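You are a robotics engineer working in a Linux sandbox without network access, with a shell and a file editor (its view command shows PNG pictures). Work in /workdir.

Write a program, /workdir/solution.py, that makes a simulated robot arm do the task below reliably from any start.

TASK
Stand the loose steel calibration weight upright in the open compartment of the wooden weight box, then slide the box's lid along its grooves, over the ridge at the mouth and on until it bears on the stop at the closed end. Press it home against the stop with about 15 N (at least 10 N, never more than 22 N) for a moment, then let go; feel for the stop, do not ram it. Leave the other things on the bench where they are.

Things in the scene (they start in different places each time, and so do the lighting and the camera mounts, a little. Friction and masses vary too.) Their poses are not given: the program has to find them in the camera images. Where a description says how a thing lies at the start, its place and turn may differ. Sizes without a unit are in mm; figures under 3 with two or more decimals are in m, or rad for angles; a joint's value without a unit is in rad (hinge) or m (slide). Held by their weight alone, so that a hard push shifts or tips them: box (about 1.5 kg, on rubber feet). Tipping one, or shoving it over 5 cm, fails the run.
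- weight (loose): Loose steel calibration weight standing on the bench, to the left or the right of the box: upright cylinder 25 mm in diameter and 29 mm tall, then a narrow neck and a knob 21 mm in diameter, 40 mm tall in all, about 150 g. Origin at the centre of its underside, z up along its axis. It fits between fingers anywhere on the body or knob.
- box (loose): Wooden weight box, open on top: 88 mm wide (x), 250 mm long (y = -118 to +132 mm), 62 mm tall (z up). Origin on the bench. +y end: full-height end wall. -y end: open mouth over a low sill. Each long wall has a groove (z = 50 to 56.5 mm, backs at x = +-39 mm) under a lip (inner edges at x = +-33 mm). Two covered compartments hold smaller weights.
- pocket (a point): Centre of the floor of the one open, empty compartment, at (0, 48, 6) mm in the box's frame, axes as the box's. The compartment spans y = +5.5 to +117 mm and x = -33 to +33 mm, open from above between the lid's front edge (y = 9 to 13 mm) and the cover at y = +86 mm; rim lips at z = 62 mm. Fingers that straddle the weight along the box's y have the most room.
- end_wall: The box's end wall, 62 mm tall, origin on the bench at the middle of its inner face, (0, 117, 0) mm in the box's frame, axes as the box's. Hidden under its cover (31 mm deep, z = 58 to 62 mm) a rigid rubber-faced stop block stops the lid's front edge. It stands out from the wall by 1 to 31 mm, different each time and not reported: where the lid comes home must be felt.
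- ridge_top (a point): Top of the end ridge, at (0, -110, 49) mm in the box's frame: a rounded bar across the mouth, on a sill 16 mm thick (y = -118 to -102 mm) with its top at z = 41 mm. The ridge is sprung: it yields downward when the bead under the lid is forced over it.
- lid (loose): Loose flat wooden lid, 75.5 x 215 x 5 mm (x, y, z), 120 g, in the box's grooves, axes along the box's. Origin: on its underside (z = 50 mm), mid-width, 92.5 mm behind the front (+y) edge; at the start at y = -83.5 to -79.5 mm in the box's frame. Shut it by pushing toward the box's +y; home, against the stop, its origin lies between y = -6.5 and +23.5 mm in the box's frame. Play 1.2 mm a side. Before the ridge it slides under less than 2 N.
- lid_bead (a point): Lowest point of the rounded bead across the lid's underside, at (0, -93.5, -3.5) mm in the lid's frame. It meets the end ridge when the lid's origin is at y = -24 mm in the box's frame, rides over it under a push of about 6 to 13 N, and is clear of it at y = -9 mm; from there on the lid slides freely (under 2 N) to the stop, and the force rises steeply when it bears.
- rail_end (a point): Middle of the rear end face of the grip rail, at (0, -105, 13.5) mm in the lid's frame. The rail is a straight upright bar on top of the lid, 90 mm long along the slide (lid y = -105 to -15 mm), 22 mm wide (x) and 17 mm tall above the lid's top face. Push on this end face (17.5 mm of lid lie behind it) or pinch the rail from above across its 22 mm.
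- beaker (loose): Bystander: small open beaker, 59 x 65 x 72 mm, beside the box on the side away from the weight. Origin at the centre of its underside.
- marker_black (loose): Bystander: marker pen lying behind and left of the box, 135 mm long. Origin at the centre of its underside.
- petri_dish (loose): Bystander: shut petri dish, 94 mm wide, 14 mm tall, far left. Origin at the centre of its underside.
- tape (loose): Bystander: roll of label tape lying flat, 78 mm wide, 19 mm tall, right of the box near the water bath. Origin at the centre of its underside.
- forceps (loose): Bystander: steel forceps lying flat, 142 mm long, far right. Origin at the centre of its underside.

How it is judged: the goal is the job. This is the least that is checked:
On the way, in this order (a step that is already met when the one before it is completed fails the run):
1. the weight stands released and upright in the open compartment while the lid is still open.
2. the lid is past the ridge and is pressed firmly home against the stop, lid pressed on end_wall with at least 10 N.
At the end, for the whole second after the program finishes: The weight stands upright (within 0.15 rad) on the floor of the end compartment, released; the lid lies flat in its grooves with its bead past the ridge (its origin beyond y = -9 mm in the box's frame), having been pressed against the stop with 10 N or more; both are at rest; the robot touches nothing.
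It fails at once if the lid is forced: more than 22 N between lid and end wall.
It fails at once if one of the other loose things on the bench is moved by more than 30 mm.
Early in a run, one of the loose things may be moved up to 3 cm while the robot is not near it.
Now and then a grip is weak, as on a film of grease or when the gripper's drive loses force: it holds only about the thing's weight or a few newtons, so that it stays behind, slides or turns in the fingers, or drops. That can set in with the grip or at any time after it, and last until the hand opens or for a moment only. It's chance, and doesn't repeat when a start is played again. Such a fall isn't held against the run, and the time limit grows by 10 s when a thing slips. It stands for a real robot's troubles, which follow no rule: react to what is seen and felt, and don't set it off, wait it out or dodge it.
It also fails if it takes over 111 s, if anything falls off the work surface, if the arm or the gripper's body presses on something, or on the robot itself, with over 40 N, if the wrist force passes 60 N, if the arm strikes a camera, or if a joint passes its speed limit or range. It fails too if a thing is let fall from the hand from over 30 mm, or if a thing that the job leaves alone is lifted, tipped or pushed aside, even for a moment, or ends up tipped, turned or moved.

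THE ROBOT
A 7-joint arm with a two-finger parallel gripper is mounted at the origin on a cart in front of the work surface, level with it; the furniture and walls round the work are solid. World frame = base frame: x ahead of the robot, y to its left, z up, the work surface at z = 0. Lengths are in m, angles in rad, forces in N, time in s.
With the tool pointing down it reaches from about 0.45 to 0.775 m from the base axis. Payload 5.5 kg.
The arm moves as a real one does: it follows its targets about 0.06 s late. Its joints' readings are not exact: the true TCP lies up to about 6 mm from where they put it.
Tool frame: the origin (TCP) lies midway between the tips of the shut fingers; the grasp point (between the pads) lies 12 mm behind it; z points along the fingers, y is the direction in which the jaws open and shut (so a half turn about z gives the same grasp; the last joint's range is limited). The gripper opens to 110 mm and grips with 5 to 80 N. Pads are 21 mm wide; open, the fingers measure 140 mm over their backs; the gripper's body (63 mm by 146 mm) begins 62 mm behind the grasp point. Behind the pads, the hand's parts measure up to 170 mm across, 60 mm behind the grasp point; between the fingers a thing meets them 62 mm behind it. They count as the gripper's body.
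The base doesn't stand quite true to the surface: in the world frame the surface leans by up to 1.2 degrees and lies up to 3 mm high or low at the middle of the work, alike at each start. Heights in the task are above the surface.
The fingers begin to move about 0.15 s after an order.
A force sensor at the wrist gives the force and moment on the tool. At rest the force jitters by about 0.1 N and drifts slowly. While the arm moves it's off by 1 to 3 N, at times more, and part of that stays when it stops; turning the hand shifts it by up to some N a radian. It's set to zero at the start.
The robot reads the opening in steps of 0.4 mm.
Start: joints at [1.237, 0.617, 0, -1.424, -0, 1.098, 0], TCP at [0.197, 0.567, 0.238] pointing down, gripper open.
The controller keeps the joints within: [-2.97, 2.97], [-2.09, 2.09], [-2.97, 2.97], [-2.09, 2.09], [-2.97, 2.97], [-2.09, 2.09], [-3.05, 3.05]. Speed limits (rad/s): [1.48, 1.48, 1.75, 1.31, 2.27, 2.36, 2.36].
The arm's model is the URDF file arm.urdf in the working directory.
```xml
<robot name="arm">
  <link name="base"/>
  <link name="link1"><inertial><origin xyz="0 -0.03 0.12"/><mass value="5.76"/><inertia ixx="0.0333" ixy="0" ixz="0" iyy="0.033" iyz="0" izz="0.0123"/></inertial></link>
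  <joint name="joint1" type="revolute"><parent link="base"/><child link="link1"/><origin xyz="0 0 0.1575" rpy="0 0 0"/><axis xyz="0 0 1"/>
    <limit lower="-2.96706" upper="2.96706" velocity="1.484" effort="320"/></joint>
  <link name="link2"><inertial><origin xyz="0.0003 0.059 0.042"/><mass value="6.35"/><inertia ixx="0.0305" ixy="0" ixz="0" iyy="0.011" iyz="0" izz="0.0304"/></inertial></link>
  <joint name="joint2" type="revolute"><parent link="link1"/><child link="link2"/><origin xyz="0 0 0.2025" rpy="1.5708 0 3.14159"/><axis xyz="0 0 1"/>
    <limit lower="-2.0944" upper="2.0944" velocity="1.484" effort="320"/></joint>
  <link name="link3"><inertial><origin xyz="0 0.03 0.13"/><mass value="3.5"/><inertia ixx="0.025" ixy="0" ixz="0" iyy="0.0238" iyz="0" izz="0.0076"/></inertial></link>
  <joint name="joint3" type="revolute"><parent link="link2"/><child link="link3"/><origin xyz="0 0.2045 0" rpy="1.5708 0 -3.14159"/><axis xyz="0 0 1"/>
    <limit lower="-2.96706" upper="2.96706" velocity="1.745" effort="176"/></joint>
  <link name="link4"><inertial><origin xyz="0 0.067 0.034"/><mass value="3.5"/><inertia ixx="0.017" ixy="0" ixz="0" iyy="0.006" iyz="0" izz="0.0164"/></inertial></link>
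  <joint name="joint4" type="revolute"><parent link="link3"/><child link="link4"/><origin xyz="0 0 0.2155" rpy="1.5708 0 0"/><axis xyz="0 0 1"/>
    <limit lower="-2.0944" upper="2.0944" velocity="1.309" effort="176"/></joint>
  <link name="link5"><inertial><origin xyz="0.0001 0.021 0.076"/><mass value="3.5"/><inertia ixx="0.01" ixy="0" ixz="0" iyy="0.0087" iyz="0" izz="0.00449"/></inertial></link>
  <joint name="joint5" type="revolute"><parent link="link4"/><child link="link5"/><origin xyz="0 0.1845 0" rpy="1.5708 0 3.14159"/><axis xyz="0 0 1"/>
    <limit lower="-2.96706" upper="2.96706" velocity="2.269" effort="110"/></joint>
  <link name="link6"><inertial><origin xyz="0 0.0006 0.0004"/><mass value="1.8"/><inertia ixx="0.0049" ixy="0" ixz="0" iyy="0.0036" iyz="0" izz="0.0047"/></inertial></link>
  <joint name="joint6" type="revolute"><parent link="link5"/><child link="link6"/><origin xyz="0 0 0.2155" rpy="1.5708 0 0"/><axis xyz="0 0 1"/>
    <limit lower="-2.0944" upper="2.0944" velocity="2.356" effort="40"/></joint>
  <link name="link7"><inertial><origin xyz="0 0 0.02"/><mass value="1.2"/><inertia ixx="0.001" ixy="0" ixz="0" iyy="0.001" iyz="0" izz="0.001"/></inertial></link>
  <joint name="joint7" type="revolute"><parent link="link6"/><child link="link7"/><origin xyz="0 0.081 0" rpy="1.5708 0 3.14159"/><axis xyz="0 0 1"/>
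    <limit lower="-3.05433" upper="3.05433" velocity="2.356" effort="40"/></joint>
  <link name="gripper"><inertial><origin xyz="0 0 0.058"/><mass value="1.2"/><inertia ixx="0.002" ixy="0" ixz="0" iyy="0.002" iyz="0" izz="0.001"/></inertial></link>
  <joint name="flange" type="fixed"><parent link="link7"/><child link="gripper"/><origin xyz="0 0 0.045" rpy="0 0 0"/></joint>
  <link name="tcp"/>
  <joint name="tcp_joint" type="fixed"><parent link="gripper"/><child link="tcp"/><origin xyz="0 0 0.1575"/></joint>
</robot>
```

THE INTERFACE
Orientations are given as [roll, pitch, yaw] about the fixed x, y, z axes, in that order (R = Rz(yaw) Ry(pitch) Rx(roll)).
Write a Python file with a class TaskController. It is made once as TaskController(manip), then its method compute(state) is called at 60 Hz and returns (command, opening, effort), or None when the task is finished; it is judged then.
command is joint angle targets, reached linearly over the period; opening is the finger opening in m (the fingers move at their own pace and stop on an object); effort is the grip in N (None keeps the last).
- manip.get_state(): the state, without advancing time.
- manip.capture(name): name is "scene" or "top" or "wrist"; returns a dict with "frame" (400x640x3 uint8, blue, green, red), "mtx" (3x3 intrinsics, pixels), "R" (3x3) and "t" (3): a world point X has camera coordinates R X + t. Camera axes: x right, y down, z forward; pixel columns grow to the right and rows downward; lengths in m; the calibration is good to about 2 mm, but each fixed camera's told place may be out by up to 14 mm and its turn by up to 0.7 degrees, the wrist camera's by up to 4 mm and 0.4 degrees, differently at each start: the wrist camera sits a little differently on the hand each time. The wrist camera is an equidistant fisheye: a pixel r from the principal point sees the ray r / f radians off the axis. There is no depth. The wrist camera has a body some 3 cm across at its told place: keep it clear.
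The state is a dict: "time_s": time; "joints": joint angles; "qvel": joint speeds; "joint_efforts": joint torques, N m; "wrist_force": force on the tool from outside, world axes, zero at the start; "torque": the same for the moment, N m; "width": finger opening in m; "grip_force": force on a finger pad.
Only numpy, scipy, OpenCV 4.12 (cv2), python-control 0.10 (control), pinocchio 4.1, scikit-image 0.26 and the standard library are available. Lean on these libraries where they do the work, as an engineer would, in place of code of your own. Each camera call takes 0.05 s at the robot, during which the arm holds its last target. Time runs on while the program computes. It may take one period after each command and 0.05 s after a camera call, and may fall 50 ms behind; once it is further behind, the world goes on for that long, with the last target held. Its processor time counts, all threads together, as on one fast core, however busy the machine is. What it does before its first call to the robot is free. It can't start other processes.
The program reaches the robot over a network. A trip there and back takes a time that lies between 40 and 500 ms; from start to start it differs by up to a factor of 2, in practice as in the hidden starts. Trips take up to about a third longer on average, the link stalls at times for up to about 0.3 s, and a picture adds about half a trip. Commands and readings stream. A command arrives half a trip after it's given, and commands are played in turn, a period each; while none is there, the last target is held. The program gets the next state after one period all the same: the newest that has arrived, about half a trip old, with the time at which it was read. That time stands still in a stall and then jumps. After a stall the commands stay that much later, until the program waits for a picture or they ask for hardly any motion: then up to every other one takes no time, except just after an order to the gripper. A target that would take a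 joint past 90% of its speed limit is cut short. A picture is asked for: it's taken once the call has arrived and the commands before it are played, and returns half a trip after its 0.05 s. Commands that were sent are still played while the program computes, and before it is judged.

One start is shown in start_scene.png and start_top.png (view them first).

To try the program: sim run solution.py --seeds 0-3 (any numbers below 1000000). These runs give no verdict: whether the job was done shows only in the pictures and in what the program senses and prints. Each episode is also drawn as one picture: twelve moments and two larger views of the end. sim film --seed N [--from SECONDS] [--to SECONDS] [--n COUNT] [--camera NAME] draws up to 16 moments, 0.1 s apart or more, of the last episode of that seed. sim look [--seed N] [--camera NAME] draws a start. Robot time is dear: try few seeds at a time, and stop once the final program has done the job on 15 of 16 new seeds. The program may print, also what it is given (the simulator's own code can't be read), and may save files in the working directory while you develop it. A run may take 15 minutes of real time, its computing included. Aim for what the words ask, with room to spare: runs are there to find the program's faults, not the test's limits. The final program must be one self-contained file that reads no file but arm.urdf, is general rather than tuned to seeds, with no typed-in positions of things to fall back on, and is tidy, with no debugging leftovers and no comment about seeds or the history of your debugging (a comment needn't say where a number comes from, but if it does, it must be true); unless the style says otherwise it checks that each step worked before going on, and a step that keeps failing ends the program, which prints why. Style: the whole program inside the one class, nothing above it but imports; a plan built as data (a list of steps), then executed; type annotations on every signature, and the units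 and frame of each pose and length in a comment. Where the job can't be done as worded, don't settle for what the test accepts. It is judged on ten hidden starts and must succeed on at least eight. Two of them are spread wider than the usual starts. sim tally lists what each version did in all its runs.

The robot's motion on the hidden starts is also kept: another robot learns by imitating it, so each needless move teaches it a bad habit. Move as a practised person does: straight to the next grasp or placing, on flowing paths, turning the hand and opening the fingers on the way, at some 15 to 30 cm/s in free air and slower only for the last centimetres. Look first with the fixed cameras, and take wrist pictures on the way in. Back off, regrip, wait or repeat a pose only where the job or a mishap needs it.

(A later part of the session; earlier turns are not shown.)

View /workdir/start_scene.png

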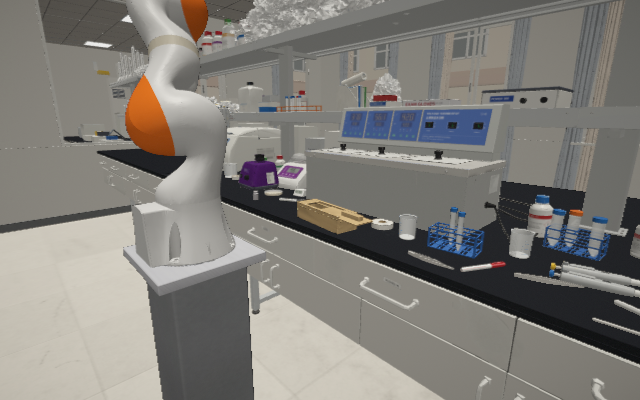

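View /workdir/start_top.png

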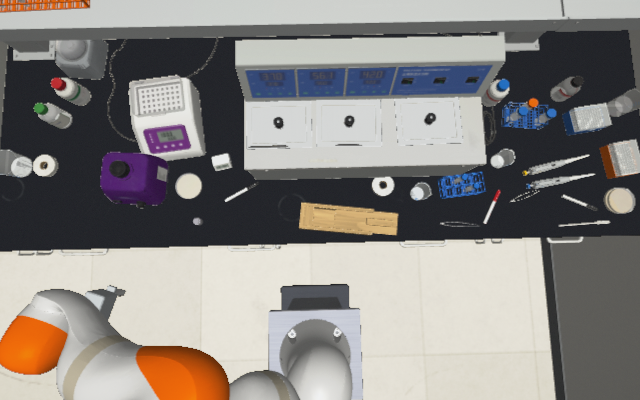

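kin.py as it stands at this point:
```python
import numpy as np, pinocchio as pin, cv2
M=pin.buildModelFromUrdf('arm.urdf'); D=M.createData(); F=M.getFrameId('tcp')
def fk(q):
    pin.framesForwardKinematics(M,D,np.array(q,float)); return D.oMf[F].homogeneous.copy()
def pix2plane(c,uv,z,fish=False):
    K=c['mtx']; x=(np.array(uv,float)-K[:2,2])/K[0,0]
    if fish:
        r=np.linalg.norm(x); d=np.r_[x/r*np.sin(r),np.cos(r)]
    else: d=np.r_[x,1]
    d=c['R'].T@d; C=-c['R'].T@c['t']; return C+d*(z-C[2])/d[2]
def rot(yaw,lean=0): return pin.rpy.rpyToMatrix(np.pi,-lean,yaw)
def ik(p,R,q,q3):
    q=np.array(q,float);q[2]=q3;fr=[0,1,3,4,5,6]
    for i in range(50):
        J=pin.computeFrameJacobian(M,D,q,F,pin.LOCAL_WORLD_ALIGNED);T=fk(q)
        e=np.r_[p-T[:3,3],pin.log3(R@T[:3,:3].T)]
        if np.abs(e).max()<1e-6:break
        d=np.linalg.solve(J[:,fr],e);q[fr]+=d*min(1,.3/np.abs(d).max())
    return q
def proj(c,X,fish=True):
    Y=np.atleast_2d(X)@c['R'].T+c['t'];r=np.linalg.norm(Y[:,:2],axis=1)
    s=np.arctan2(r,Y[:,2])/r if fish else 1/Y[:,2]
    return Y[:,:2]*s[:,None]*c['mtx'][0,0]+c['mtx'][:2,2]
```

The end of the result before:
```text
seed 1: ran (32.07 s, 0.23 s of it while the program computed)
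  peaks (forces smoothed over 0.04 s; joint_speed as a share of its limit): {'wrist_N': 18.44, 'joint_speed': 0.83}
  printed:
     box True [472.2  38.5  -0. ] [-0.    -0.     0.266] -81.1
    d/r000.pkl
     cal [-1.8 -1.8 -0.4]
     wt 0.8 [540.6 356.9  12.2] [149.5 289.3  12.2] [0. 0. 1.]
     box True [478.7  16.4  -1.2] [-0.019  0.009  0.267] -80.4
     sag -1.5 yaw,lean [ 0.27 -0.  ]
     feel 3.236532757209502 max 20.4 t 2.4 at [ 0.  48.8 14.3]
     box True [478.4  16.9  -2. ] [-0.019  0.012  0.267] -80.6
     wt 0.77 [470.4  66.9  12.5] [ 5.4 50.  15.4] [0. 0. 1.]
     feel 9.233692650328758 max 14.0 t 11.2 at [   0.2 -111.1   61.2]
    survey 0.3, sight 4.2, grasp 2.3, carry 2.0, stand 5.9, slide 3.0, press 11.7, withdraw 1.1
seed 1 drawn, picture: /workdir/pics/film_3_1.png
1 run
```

View /workdir/pics/film_3_1.png

```bash
cd /workdir; python -c "import matplotlib" ; cat > lg.py <<'E'
from kin import *
import pickle,sys
P,L=pickle.load(open(sys.argv[1],'rb'));steps=sys.argv[2].split(',');n=int(sys.argv[3]);lo,hi=(map(float,sys.argv[4:6]) if len(sys.argv)>4 else (0,999))
np.set_printoptions(precision=2,suppress=True,floatmode='fixed')
for i,l in enumerate(L):
    if l['step'].split(' ')[0] in steps and i%n==0 and lo<=l['st']['time_s']<=hi:
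        B=l['box'];f=lambda p:(p-B[:3,3])@B[:3,:3]*1e3;s=l['st']
        print(i,l['step'][:5],f"{s['time_s']:.2f}",'cmd',f(l['pose'][:3])[1:],'meas',f(fk(s['joints'])[:3,3])[1:],'F',(s['wrist_force']-l['rest'])@B[:3,:3],f"w {l['op']*1e3:.0f} {s['width']*1e3:.1f} g {s['grip_force']:.0f}")
E
python lg.py d/r000.pkl grasp,stand 6 5.5 13.5; python lg.py d/r000.pkl slide 4; python lg.py d/r000.pkl press 4 0 18.8;  python lg.py d/r000.pkl press,withdraw 4 27.8 31
```

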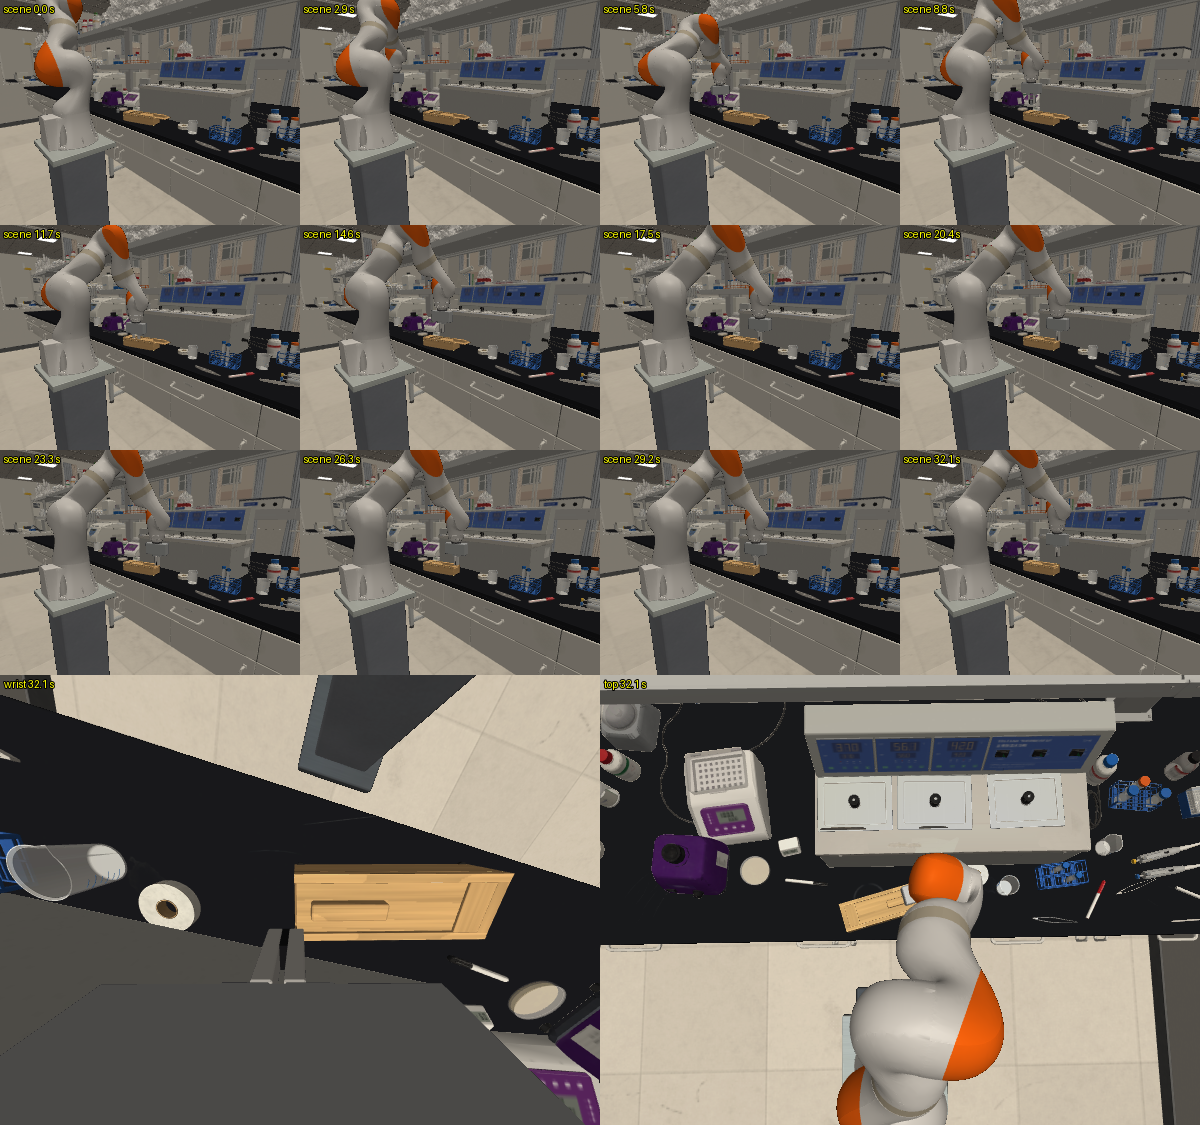

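```text
282 grasp 5.54 cmd [289.53  66.29] meas [301.30  91.57] F [ 0.77 -0.28  0.59] w 38 38.0 g 0
288 grasp 5.63 cmd [289.29  52.68] meas [296.06  85.61] F [0.95 0.53 0.22] w 38 38.0 g 0
294 grasp 5.73 cmd [289.29  38.75] meas [291.52  77.63] F [0.43 0.25 0.64] w 38 38.0 g 0
300 grasp 5.84 cmd [289.29  25.21] meas [289.42  65.38] F [ 0.67 -0.57  0.48] w 38 38.0 g 0
306 grasp 5.94 cmd [289.29  14.42] meas [289.18  51.60] F [-0.29  0.01 -0.38] w 38 38.0 g 0
312 grasp 6.04 cmd [289.29   7.74] meas [289.25  37.69] F [-0.12 -0.56  0.26] w 38 38.0 g 0
318 grasp 6.14 cmd [289.29   3.57] meas [289.28  24.35] F [ 0.38  0.35 -0.51] w 38 38.0 g 0
324 grasp 6.24 cmd [289.29   1.55] meas [289.26  13.75] F [-0.05  0.41 -0.78] w 38 38.0 g 0
330 grasp 6.34 cmd [289.29   1.22] meas [289.27   7.26] F [-0.48  0.16 -1.03] w 38 38.0 g 0
336 grasp 6.43 cmd [289.29   1.22] meas [289.26   3.56] F [ 0.42  0.28 -0.34] w 0 38.0 g 0
342 grasp 6.53 cmd [289.29   1.22] meas [289.23   1.60] F [ 0.12 -0.39 -0.63] w 0 38.0 g 0
348 grasp 6.63 cmd [289.29   1.22] meas [289.26   1.16] F [ 0.10 -0.03 -0.15] w 0 38.0 g 0
354 grasp 6.74 cmd [289.29   1.22] meas [289.30   1.21] F [ 0.03 -0.09  0.00] w 0 37.3 g 0
480 stand 8.83 cmd [ 69.53 114.54] meas [ 93.88 115.11] F [-0.45 -2.32 -0.15] w 0 24.3 g 30
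486 stand 9.35 cmd [ 69.33 114.29] meas [ 69.57 114.52] F [-0.07 -0.15 -0.01] w 0 24.3 g 30
492 stand 9.46 cmd [ 66.92 111.45] meas [ 69.53 114.49] F [ 0.02 -0.15 -0.19] w 0 24.3 g 30
498 stand 9.56 cmd [ 60.52 103.87] meas [ 69.55 114.49] F [ 0.11 -0.12  0.12] w 0 24.3 g 30
504 stand 9.66 cmd [52.86 93.36] meas [ 69.22 114.02] F [-0.35  0.45  0.86] w 0 24.3 g 30
510 stand 9.76 cmd [48.58 81.37] meas [ 66.20 110.44] F [-0.08  0.92  1.75] w 0 24.3 g 30
516 stand 9.85 cmd [47.88 68.15] meas [ 59.99 103.09] F [-0.20  0.10  1.31] w 0 24.3 g 30
522 stand 9.96 cmd [48.13 54.60] meas [51.95 91.51] F [-0.48 -0.91  0.23] w 0 24.3 g 30
528 stand 10.06 cmd [48.38 41.25] meas [48.20 79.26] F [ 0.50 -0.91  0.80] w 0 24.3 g 30
534 stand 10.16 cmd [48.60 30.03] meas [47.72 65.97] F [-0.50 -0.44  0.80] w 0 24.3 g 30
540 stand 10.26 cmd [48.74 22.81] meas [48.17 52.39] F [ 0.38 -0.57  0.96] w 0 24.3 g 30
546 stand 10.36 cmd [48.82 18.98] meas [48.45 39.22] F [ 0.38 -0.45 -0.25] w 0 24.3 g 30
552 stand 10.46 cmd [48.84 17.61] meas [48.68 28.60] F [-0.02 -0.18 -0.73] w 0 24.3 g 30
558 stand 10.55 cmd [48.84 17.46] meas [48.80 22.38] F [-0.21 -0.55 -1.21] w 0 24.3 g 30
564 stand 10.65 cmd [48.84 17.26] meas [48.84 18.75] F [-0.08 -0.20 -0.62] w 0 24.3 g 30
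570 stand 10.76 cmd [48.84 17.06] meas [48.86 17.50] F [-0.31 -0.04 -0.28] w 0 24.3 g 30
576 stand 10.86 cmd [48.84 16.86] meas [48.86 17.34] F [-0.05 -0.10  0.25] w 0 24.3 g 30
582 stand 10.94 cmd [48.84 16.66] meas [48.84 17.22] F [-0.08 -0.09  0.31] w 0 24.3 g 30
588 stand 11.05 cmd [48.84 16.46] meas [48.84 17.01] F [-0.15 -0.05  0.13] w 0 24.3 g 30
594 stand 11.15 cmd [48.84 16.26] meas [48.86 16.80] F [-0.08 -0.14 -0.12] w 0 24.3 g 30
600 stand 11.26 cmd [48.84 16.06] meas [48.83 16.60] F [ 0.00 -0.14  0.23] w 0 24.3 g 30
606 stand 11.35 cmd [48.84 15.86] meas [48.89 16.42] F [ 0.03 -0.16  0.05] w 0 24.3 g 30
612 stand 11.45 cmd [48.84 15.66] meas [48.88 16.20] F [-0.08 -0.26  0.06] w 0 24.3 g 30
618 stand 11.56 cmd [48.84 15.46] meas [48.87 15.98] F [-0.06 -0.27  0.05] w 0 24.3 g 30
624 stand 11.66 cmd [48.84 15.26] meas [48.83 15.78] F [-0.10 -0.32  0.26] w 0 24.3 g 30
630 stand 11.76 cmd [48.84 15.06] meas [48.85 15.58] F [ 0.00 -0.21  0.20] w 0 24.3 g 30
636 stand 11.86 cmd [48.84 14.86] meas [48.85 15.40] F [-0.20 -0.17  0.13] w 0 24.3 g 30
642 stand 11.96 cmd [48.84 14.66] meas [48.88 15.17] F [-0.15 -0.28  0.32] w 0 24.3 g 30
648 stand 12.06 cmd [48.84 14.46] meas [48.86 14.99] F [-0.12 -0.17  0.22] w 0 24.3 g 30
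654 stand 12.16 cmd [48.84 14.26] meas [48.85 14.78] F [-0.01 -0.17  0.12] w 0 24.3 g 30
660 stand 12.24 cmd [48.84 14.10] meas [48.86 14.64] F [-0.70 -0.16  3.24] w 0 24.3 g 30
666 stand 12.36 cmd [48.84 14.10] meas [48.84 14.51] F [-1.87  0.24 10.70] w 0 24.3 g 30
672 stand 12.46 cmd [48.84 14.10] meas [48.85 14.41] F [-3.21  0.29 17.03] w 0 24.3 g 30
678 stand 12.56 cmd [48.84 14.10] meas [48.87 14.36] F [-3.47  0.34 19.98] w 0 24.3 g 30
684 stand 12.66 cmd [48.84 14.10] meas [48.87 14.38] F [-3.83  0.31 19.80] w 0 24.3 g 30
690 stand 12.76 cmd [48.84 14.10] meas [48.82 14.38] F [-3.65  0.38 19.83] w 0 24.3 g 30
696 stand 12.85 cmd [48.84 14.10] meas [48.83 14.37] F [-3.52  0.32 19.95] w 0 24.3 g 30
702 stand 12.95 cmd [48.84 14.10] meas [48.83 14.34] F [-3.81  0.34 20.18] w 33 24.3 g 30
708 stand 13.05 cmd [48.84 14.10] meas [48.85 14.39] F [-3.82  0.20 19.92] w 33 24.3 g 30
714 stand 13.15 cmd [48.84 14.10] meas [48.85 14.36] F [-3.83  0.17 19.82] w 33 24.3 g 30
720 stand 13.26 cmd [48.84 14.10] meas [48.81 14.37] F [-3.75  0.29 19.81] w 33 24.3 g 30
726 stand 13.35 cmd [48.84 14.10] meas [48.83 14.33] F [-0.77 -0.06  1.48] w 33 26.8 g 0
732 stand 13.45 cmd [48.84 14.30] meas [48.86 14.12] F [-0.22 -0.44  1.78] w 33 32.4 g 0
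788 slide 14.38 cmd [ -0.46 100.76] meas [23.67 96.17] F [-0.41  0.09  2.32] w 0 1.4 g 0
792 slide 14.82 cmd [ -0.59 100.75] meas [ -0.45 100.76] F [-0.22 -0.27  0.21] w 0 0.4 g 0
796 slide 14.90 cmd [ -2.38 100.68] meas [ -0.48 100.75] F [-0.13  0.04  0.05] w 0 0.4 g 0
800 slide 14.96 cmd [ -8.66 100.43] meas [ -0.48 100.77] F [-0.05 -0.05 -0.02] w 0 0.4 g 0
804 slide 15.02 cmd [-20.83  99.93] meas [ -0.45 100.76] F [-0.20 -0.32  0.13] w 0 0.4 g 0
808 slide 15.09 cmd [-37.48  99.26] meas [ -0.55 100.75] F [-0.19  0.22  0.32] w 0 0.4 g 0
812 slide 15.16 cmd [-55.80  98.52] meas [ -1.60 100.71] F [-0.40  0.30  0.11] w 0 0.4 g 0
816 slide 15.23 cmd [-74.24  97.77] meas [ -6.47 100.50] F [-0.44  3.48 -0.03] w 0 0.4 g 0
820 slide 15.30 cmd [-92.69  97.03] meas [-16.94 100.08] F [-0.28  3.66 -0.39] w 0 0.4 g 0
824 slide 15.36 cmd [-111.14   96.28] meas [-30.43  99.54] F [0.09 0.77 0.04] w 0 0.4 g 0
828 slide 15.43 cmd [-129.58   95.54] meas [-50.80  98.73] F [-1.10 -0.43  1.23] w 0 0.4 g 0
832 slide 15.49 cmd [-148.03   94.79] meas [-67.09  98.10] F [-0.40 -0.44  0.35] w 0 0.4 g 0
836 slide 15.57 cmd [-166.47   94.04] meas [-87.95  97.23] F [-0.68  0.21 -0.09] w 0 0.4 g 0
840 slide 15.62 cmd [-184.59   93.21] meas [-104.08   96.60] F [-1.07  0.18 -0.11] w 0 0.4 g 0
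844 slide 15.69 cmd [-200.25   91.72] meas [-122.52   95.76] F [-0.41  0.29 -1.13] w 0 0.4 g 0
848 slide 15.76 cmd [-210.61   88.82] meas [-140.97   95.08] F [ 0.00  0.77 -1.17] w 0 0.4 g 0
852 slide 15.82 cmd [-214.89   84.29] meas [-159.42   94.35] F [-0.04  0.06 -0.55] w 0 0.4 g 0
856 slide 15.90 cmd [-215.20   78.70] meas [-179.98   93.42] F [-0.11 -1.08 -0.56] w 0 0.4 g 0
860 slide 15.97 cmd [-214.35   72.85] meas [-196.59   92.20] F [-0.58 -3.01  1.52] w 0 0.4 g 0
864 slide 16.03 cmd [-213.24   67.52] meas [-208.62   89.69] F [-0.89 -3.67  0.96] w 0 0.4 g 0
868 slide 16.10 cmd [-211.54   63.62] meas [-214.64   85.69] F [-0.93 -3.18  0.62] w 0 0.4 g 0
872 slide 16.16 cmd [-209.07   61.61] meas [-215.71   80.95] F [-0.35 -0.76  0.66] w 0 0.4 g 0
876 slide 16.23 cmd [-206.01   61.04] meas [-214.78   74.40] F [-0.27  0.12 -0.08] w 0 0.4 g 0
880 slide 16.30 cmd [-202.56   61.00] meas [-213.61   68.87] F [-0.01  0.08 -0.37] w 0 0.4 g 0
884 slide 16.36 cmd [-198.51   61.00] meas [-212.24   64.93] F [-0.36 -0.46 -0.79] w 0 0.4 g 0
888 slide 16.43 cmd [-193.56   61.00] meas [-210.07   62.12] F [-0.04 -0.90 -0.81] w 0 0.4 g 0
892 slide 16.50 cmd [-187.84   61.00] meas [-207.08   61.03] F [-0.38 -0.91 -0.32] w 0 0.4 g 0
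896 slide 16.57 cmd [-181.75   61.00] meas [-203.92   60.93] F [-0.59 -0.50 -0.13] w 0 0.4 g 0
900 slide 16.62 cmd [-175.61   61.00] meas [-200.66   60.96] F [-0.16 -0.82  0.24] w 0 0.4 g 0
904 slide 16.69 cmd [-169.48   61.00] meas [-196.23   61.02] F [ 0.20 -1.53  0.46] w 0 0.4 g 0
908 slide 16.77 cmd [-163.34   61.00] meas [-190.16   61.01] F [-0.24 -1.18  0.51] w 0 0.4 g 0
912 slide 16.82 cmd [-157.36   61.00] meas [-184.92   61.02] F [-0.16 -0.43 -0.21] w 0 0.4 g 0
916 slide 16.89 cmd [-152.12   61.00] meas [-178.81   61.01] F [ 0.26 -0.88  0.48] w 0 0.4 g 0
920 slide 16.97 cmd [-148.23   61.00] meas [-171.86   61.03] F [-0.52 -1.25  1.39] w 0 0.4 g 0
924 slide 17.02 cmd [-145.67   61.00] meas [-167.27   61.01] F [ 0.05 -0.75  0.51] w 0 0.4 g 0
928 slide 17.09 cmd [-143.86   61.00] meas [-160.42   61.03] F [-0.28 -0.52  0.23] w 0 0.4 g 0
932 slide 17.16 cmd [-142.20   61.00] meas [-154.72   61.03] F [0.21 0.28 0.43] w 0 0.4 g 0
936 slide 17.23 cmd [-140.54   61.00] meas [-149.58   61.03] F [-0.11 -0.08  0.14] w 0 0.4 g 0
940 slide 17.30 cmd [-138.88   61.00] meas [-146.49   60.99] F [-0.23 -0.19  0.23] w 0 0.4 g 0
944 slide 17.37 cmd [-137.22   61.00] meas [-144.49   61.05] F [-0.11 -0.98 -0.01] w 0 0.4 g 0
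948 slide 17.43 cmd [-135.56   61.00] meas [-142.81   61.01] F [-0.37 -0.72  0.38] w 0 0.4 g 0
952 slide 17.49 cmd [-133.93   61.00] meas [-141.57   61.07] F [-1.10 -8.54  6.89] w 0 0.4 g 4
956 slide 17.56 cmd [-132.51   61.00] meas [-140.52   61.33] F [-0.70 -9.85  9.45] w 0 0.4 g 5
960 slide 17.62 cmd [-131.55   61.00] meas [-138.56   61.24] F [-0.85 -6.91  6.09] w 0 0.4 g 3
964 slide 17.70 cmd [-131.10   61.00] meas [-136.77   61.21] F [ 0.09 -5.67  4.87] w 0 0.4 g 3
968 slide 17.76 cmd [-131.00   61.00] meas [-135.27   61.21] F [-0.11 -4.75  4.56] w 0 0.4 g 2
972 press 17.83 cmd [-130.93   61.00] meas [-133.39   61.17] F [-0.05 -2.75  2.79] w 0 0.4 g 1
976 press 17.90 cmd [-130.80   61.00] meas [-132.11   61.07] F [ 0.22 -1.50  1.55] w 0 0.4 g 1
980 press 17.97 cmd [-130.67   61.00] meas [-131.35   61.07] F [ 0.22 -1.07  0.95] w 0 0.4 g 0
984 press 18.03 cmd [-130.53   61.00] meas [-131.09   61.06] F [-0.07 -0.95  0.70] w 0 0.4 g 0
988 press 18.09 cmd [-130.40   61.00] meas [-131.02   61.04] F [ 0.05 -1.34  0.80] w 0 0.4 g 0
992 press 18.17 cmd [-130.27   61.00] meas [-130.93   61.03] F [-0.16 -0.99  0.76] w 0 0.4 g 0
996 press 18.23 cmd [-130.13   61.00] meas [-130.73   61.02] F [-0.19 -0.86  0.61] w 0 0.4 g 0
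1000 press 18.30 cmd [-130.00   61.00] meas [-130.63   61.01] F [-0.07 -0.71  0.47] w 0 0.4 g 0
1004 press 18.36 cmd [-129.87   61.00] meas [-130.51   61.04] F [-0.11 -0.59  0.20] w 0 0.4 g 0
1008 press 18.43 cmd [-129.73   61.00] meas [-130.32   61.03] F [-0.28 -0.56  0.00] w 0 0.4 g 0
1012 press 18.49 cmd [-129.60   61.00] meas [-130.20   61.02] F [-0.40 -0.28  0.25] w 0 0.4 g 0
1016 press 18.57 cmd [-129.47   61.00] meas [-129.99   60.96] F [-0.44 -0.33  0.38] w 0 0.4 g 0
1020 press 18.63 cmd [-129.33   61.00] meas [-129.94   60.98] F [-0.10 -0.28  0.07] w 0 0.4 g 0
1024 press 18.70 cmd [-129.20   61.00] meas [-129.78   60.99] F [-0.12 -0.37  0.14] w 0 0.4 g 0
1028 press 18.76 cmd [-129.07   61.00] meas [-129.65   61.02] F [-0.26 -0.59  0.09] w 0 0.4 g 0
1572 press 27.82 cmd [-110.93   61.00] meas [-111.56   61.01] F [-0.34 -0.67  0.75] w 0 0.4 g 0
1576 press 27.90 cmd [-110.80   61.00] meas [-111.50   61.01] F [-0.44 -2.08  0.53] w 0 0.4 g 1
1580 press 27.97 cmd [-110.67   61.00] meas [-111.38   61.01] F [-0.42 -3.14  0.16] w 0 0.4 g 1
1584 press 28.02 cmd [-110.53   61.00] meas [-111.43   61.04] F [-0.51 -4.10  0.19] w 0 0.4 g 2
1588 press 28.10 cmd [-110.40   61.00] meas [-111.32   61.06] F [-0.25 -5.76 -0.15] w 0 0.4 g 3
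1592 press 28.17 cmd [-110.27   61.00] meas [-111.31   61.07] F [-0.38 -6.89 -0.27] w 0 0.4 g 3
1596 press 28.23 cmd [-110.13   61.00] meas [-111.26   61.07] F [-0.36 -8.26 -0.25] w 0 0.4 g 4
1600 press 28.30 cmd [-110.07   61.00] meas [-111.18   61.09] F [-0.39 -9.51 -0.09] w 0 0.4 g 5
1604 press 28.36 cmd [-110.07   61.00] meas [-111.18   61.10] F [ -0.41 -10.60  -0.08] w 0 0.4 g 5
1608 press 28.43 cmd [-110.07   61.00] meas [-111.17   61.16] F [ -0.75 -12.12  -0.13] w 0 0.4 g 6
1612 press 28.49 cmd [-110.07   61.00] meas [-111.11   61.12] F [ -0.65 -13.29   0.23] w 0 0.4 g 6
1616 press 28.57 cmd [-110.07   61.00] meas [-111.09   61.16] F [ -0.70 -13.95   0.11] w 0 0.4 g 7
1620 press 28.63 cmd [-110.07   61.00] meas [-111.11   61.17] F [ -0.69 -13.62   0.25] w 0 0.4 g 7
1624 press 28.70 cmd [-110.07   61.00] meas [-111.10   61.18] F [ -0.62 -13.79   0.06] w 0 0.4 g 7
1628 press 28.76 cmd [-110.07   61.00] meas [-111.07   61.14] F [ -0.62 -13.64   0.08] w 0 0.4 g 7
1632 press 28.83 cmd [-110.07   61.00] meas [-111.07   61.15] F [ -0.64 -13.64   0.15] w 0 0.4 g 7
1636 press 28.89 cmd [-110.07   61.00] meas [-111.12   61.16] F [ -0.64 -13.61   0.27] w 0 0.4 g 7
1640 press 28.96 cmd [-110.07   61.00] meas [-111.05   61.14] F [ -0.55 -13.61   0.32] w 0 0.4 g 7
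1644 press 29.02 cmd [-110.07   61.00] meas [-111.10   61.16] F [ -0.58 -13.47   0.27] w 0 0.4 g 7
1648 press 29.10 cmd [-110.07   61.00] meas [-111.08   61.17] F [ -0.73 -13.54   0.09] w 0 0.4 g 7
1652 press 29.17 cmd [-110.07   61.00] meas [-111.15   61.19] F [ -0.63 -13.60   0.30] w 0 0.4 g 7
1656 press 29.23 cmd [-110.07   61.00] meas [-111.09   61.16] F [ -0.58 -13.84   0.22] w 0 0.4 g 7
1660 press 29.30 cmd [-110.07   61.00] meas [-111.09   61.18] F [ -0.64 -13.59   0.12] w 0 0.4 g 7
1664 press 29.37 cmd [-110.07   61.00] meas [-111.09   61.18] F [ -0.69 -13.35   0.17] w 0 0.4 g 7
1668 press 29.43 cmd [-110.07   61.00] meas [-111.11   61.17] F [ -0.47 -13.48   0.12] w 0 0.4 g 7
1672 withd 29.49 cmd [-110.07   61.00] meas [-111.14   61.17] F [ -0.61 -13.64   0.11] w 0 0.4 g 7
1676 withd 29.56 cmd [-110.12   61.01] meas [-111.11   61.18] F [ -0.42 -13.52   0.19] w 0 0.4 g 7
1680 withd 29.62 cmd [-110.58   61.13] meas [-111.12   61.18] F [ -0.73 -13.60   0.17] w 0 0.4 g 7
1684 withd 29.69 cmd [-111.93   61.46] meas [-111.10   61.15] F [ -0.59 -13.49   0.11] w 0 0.4 g 7
1688 withd 29.76 cmd [-114.29   62.05] meas [-111.08   61.14] F [ -0.63 -13.57   0.01] w 0 0.4 g 7
1692 withd 29.83 cmd [-117.20   63.09] meas [-111.13   61.17] F [ -0.69 -12.83   0.07] w 0 0.4 g 6
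1696 withd 29.89 cmd [-119.80   65.56] meas [-111.24   61.21] F [-0.45 -9.01 -0.08] w 0 0.4 g 4
1700 withd 29.95 cmd [-121.49   70.52] meas [-111.49   61.34] F [ 0.04  0.52 -0.38] w 0 0.4 g 0
1704 withd 30.03 cmd [-122.27   77.96] meas [-113.59   61.87] F [-0.01  0.35 -0.08] w 0 0.4 g 0
1708 withd 30.10 cmd [-122.55   86.80] meas [-116.39   62.77] F [-0.25  0.19 -0.55] w 0 0.4 g 0
1712 withd 30.16 cmd [-122.72   95.91] meas [-118.80   64.43] F [-0.61 -0.55 -1.18] w 0 0.4 g 0
1716 withd 30.23 cmd [-122.88  104.88] meas [-121.11   68.99] F [-0.56 -0.65 -1.22] w 0 0.4 g 0
1720 withd 30.29 cmd [-123.03  112.68] meas [-122.02   74.82] F [-0.12 -0.65 -0.27] w 0 0.4 g 0
1724 withd 30.37 cmd [-123.13  117.98] meas [-122.50   84.34] F [ 0.49 -0.52 -0.02] w 0 0.4 g 0
1728 withd 30.43 cmd [-123.17  120.41] meas [-122.70   92.37] F [ 0.73 -0.55 -0.30] w 0 0.4 g 0
1732 withd 30.49 cmd [-123.18  120.97] meas [-122.82  101.46] F [ 0.43 -0.34 -0.29] w 0 0.4 g 0
```

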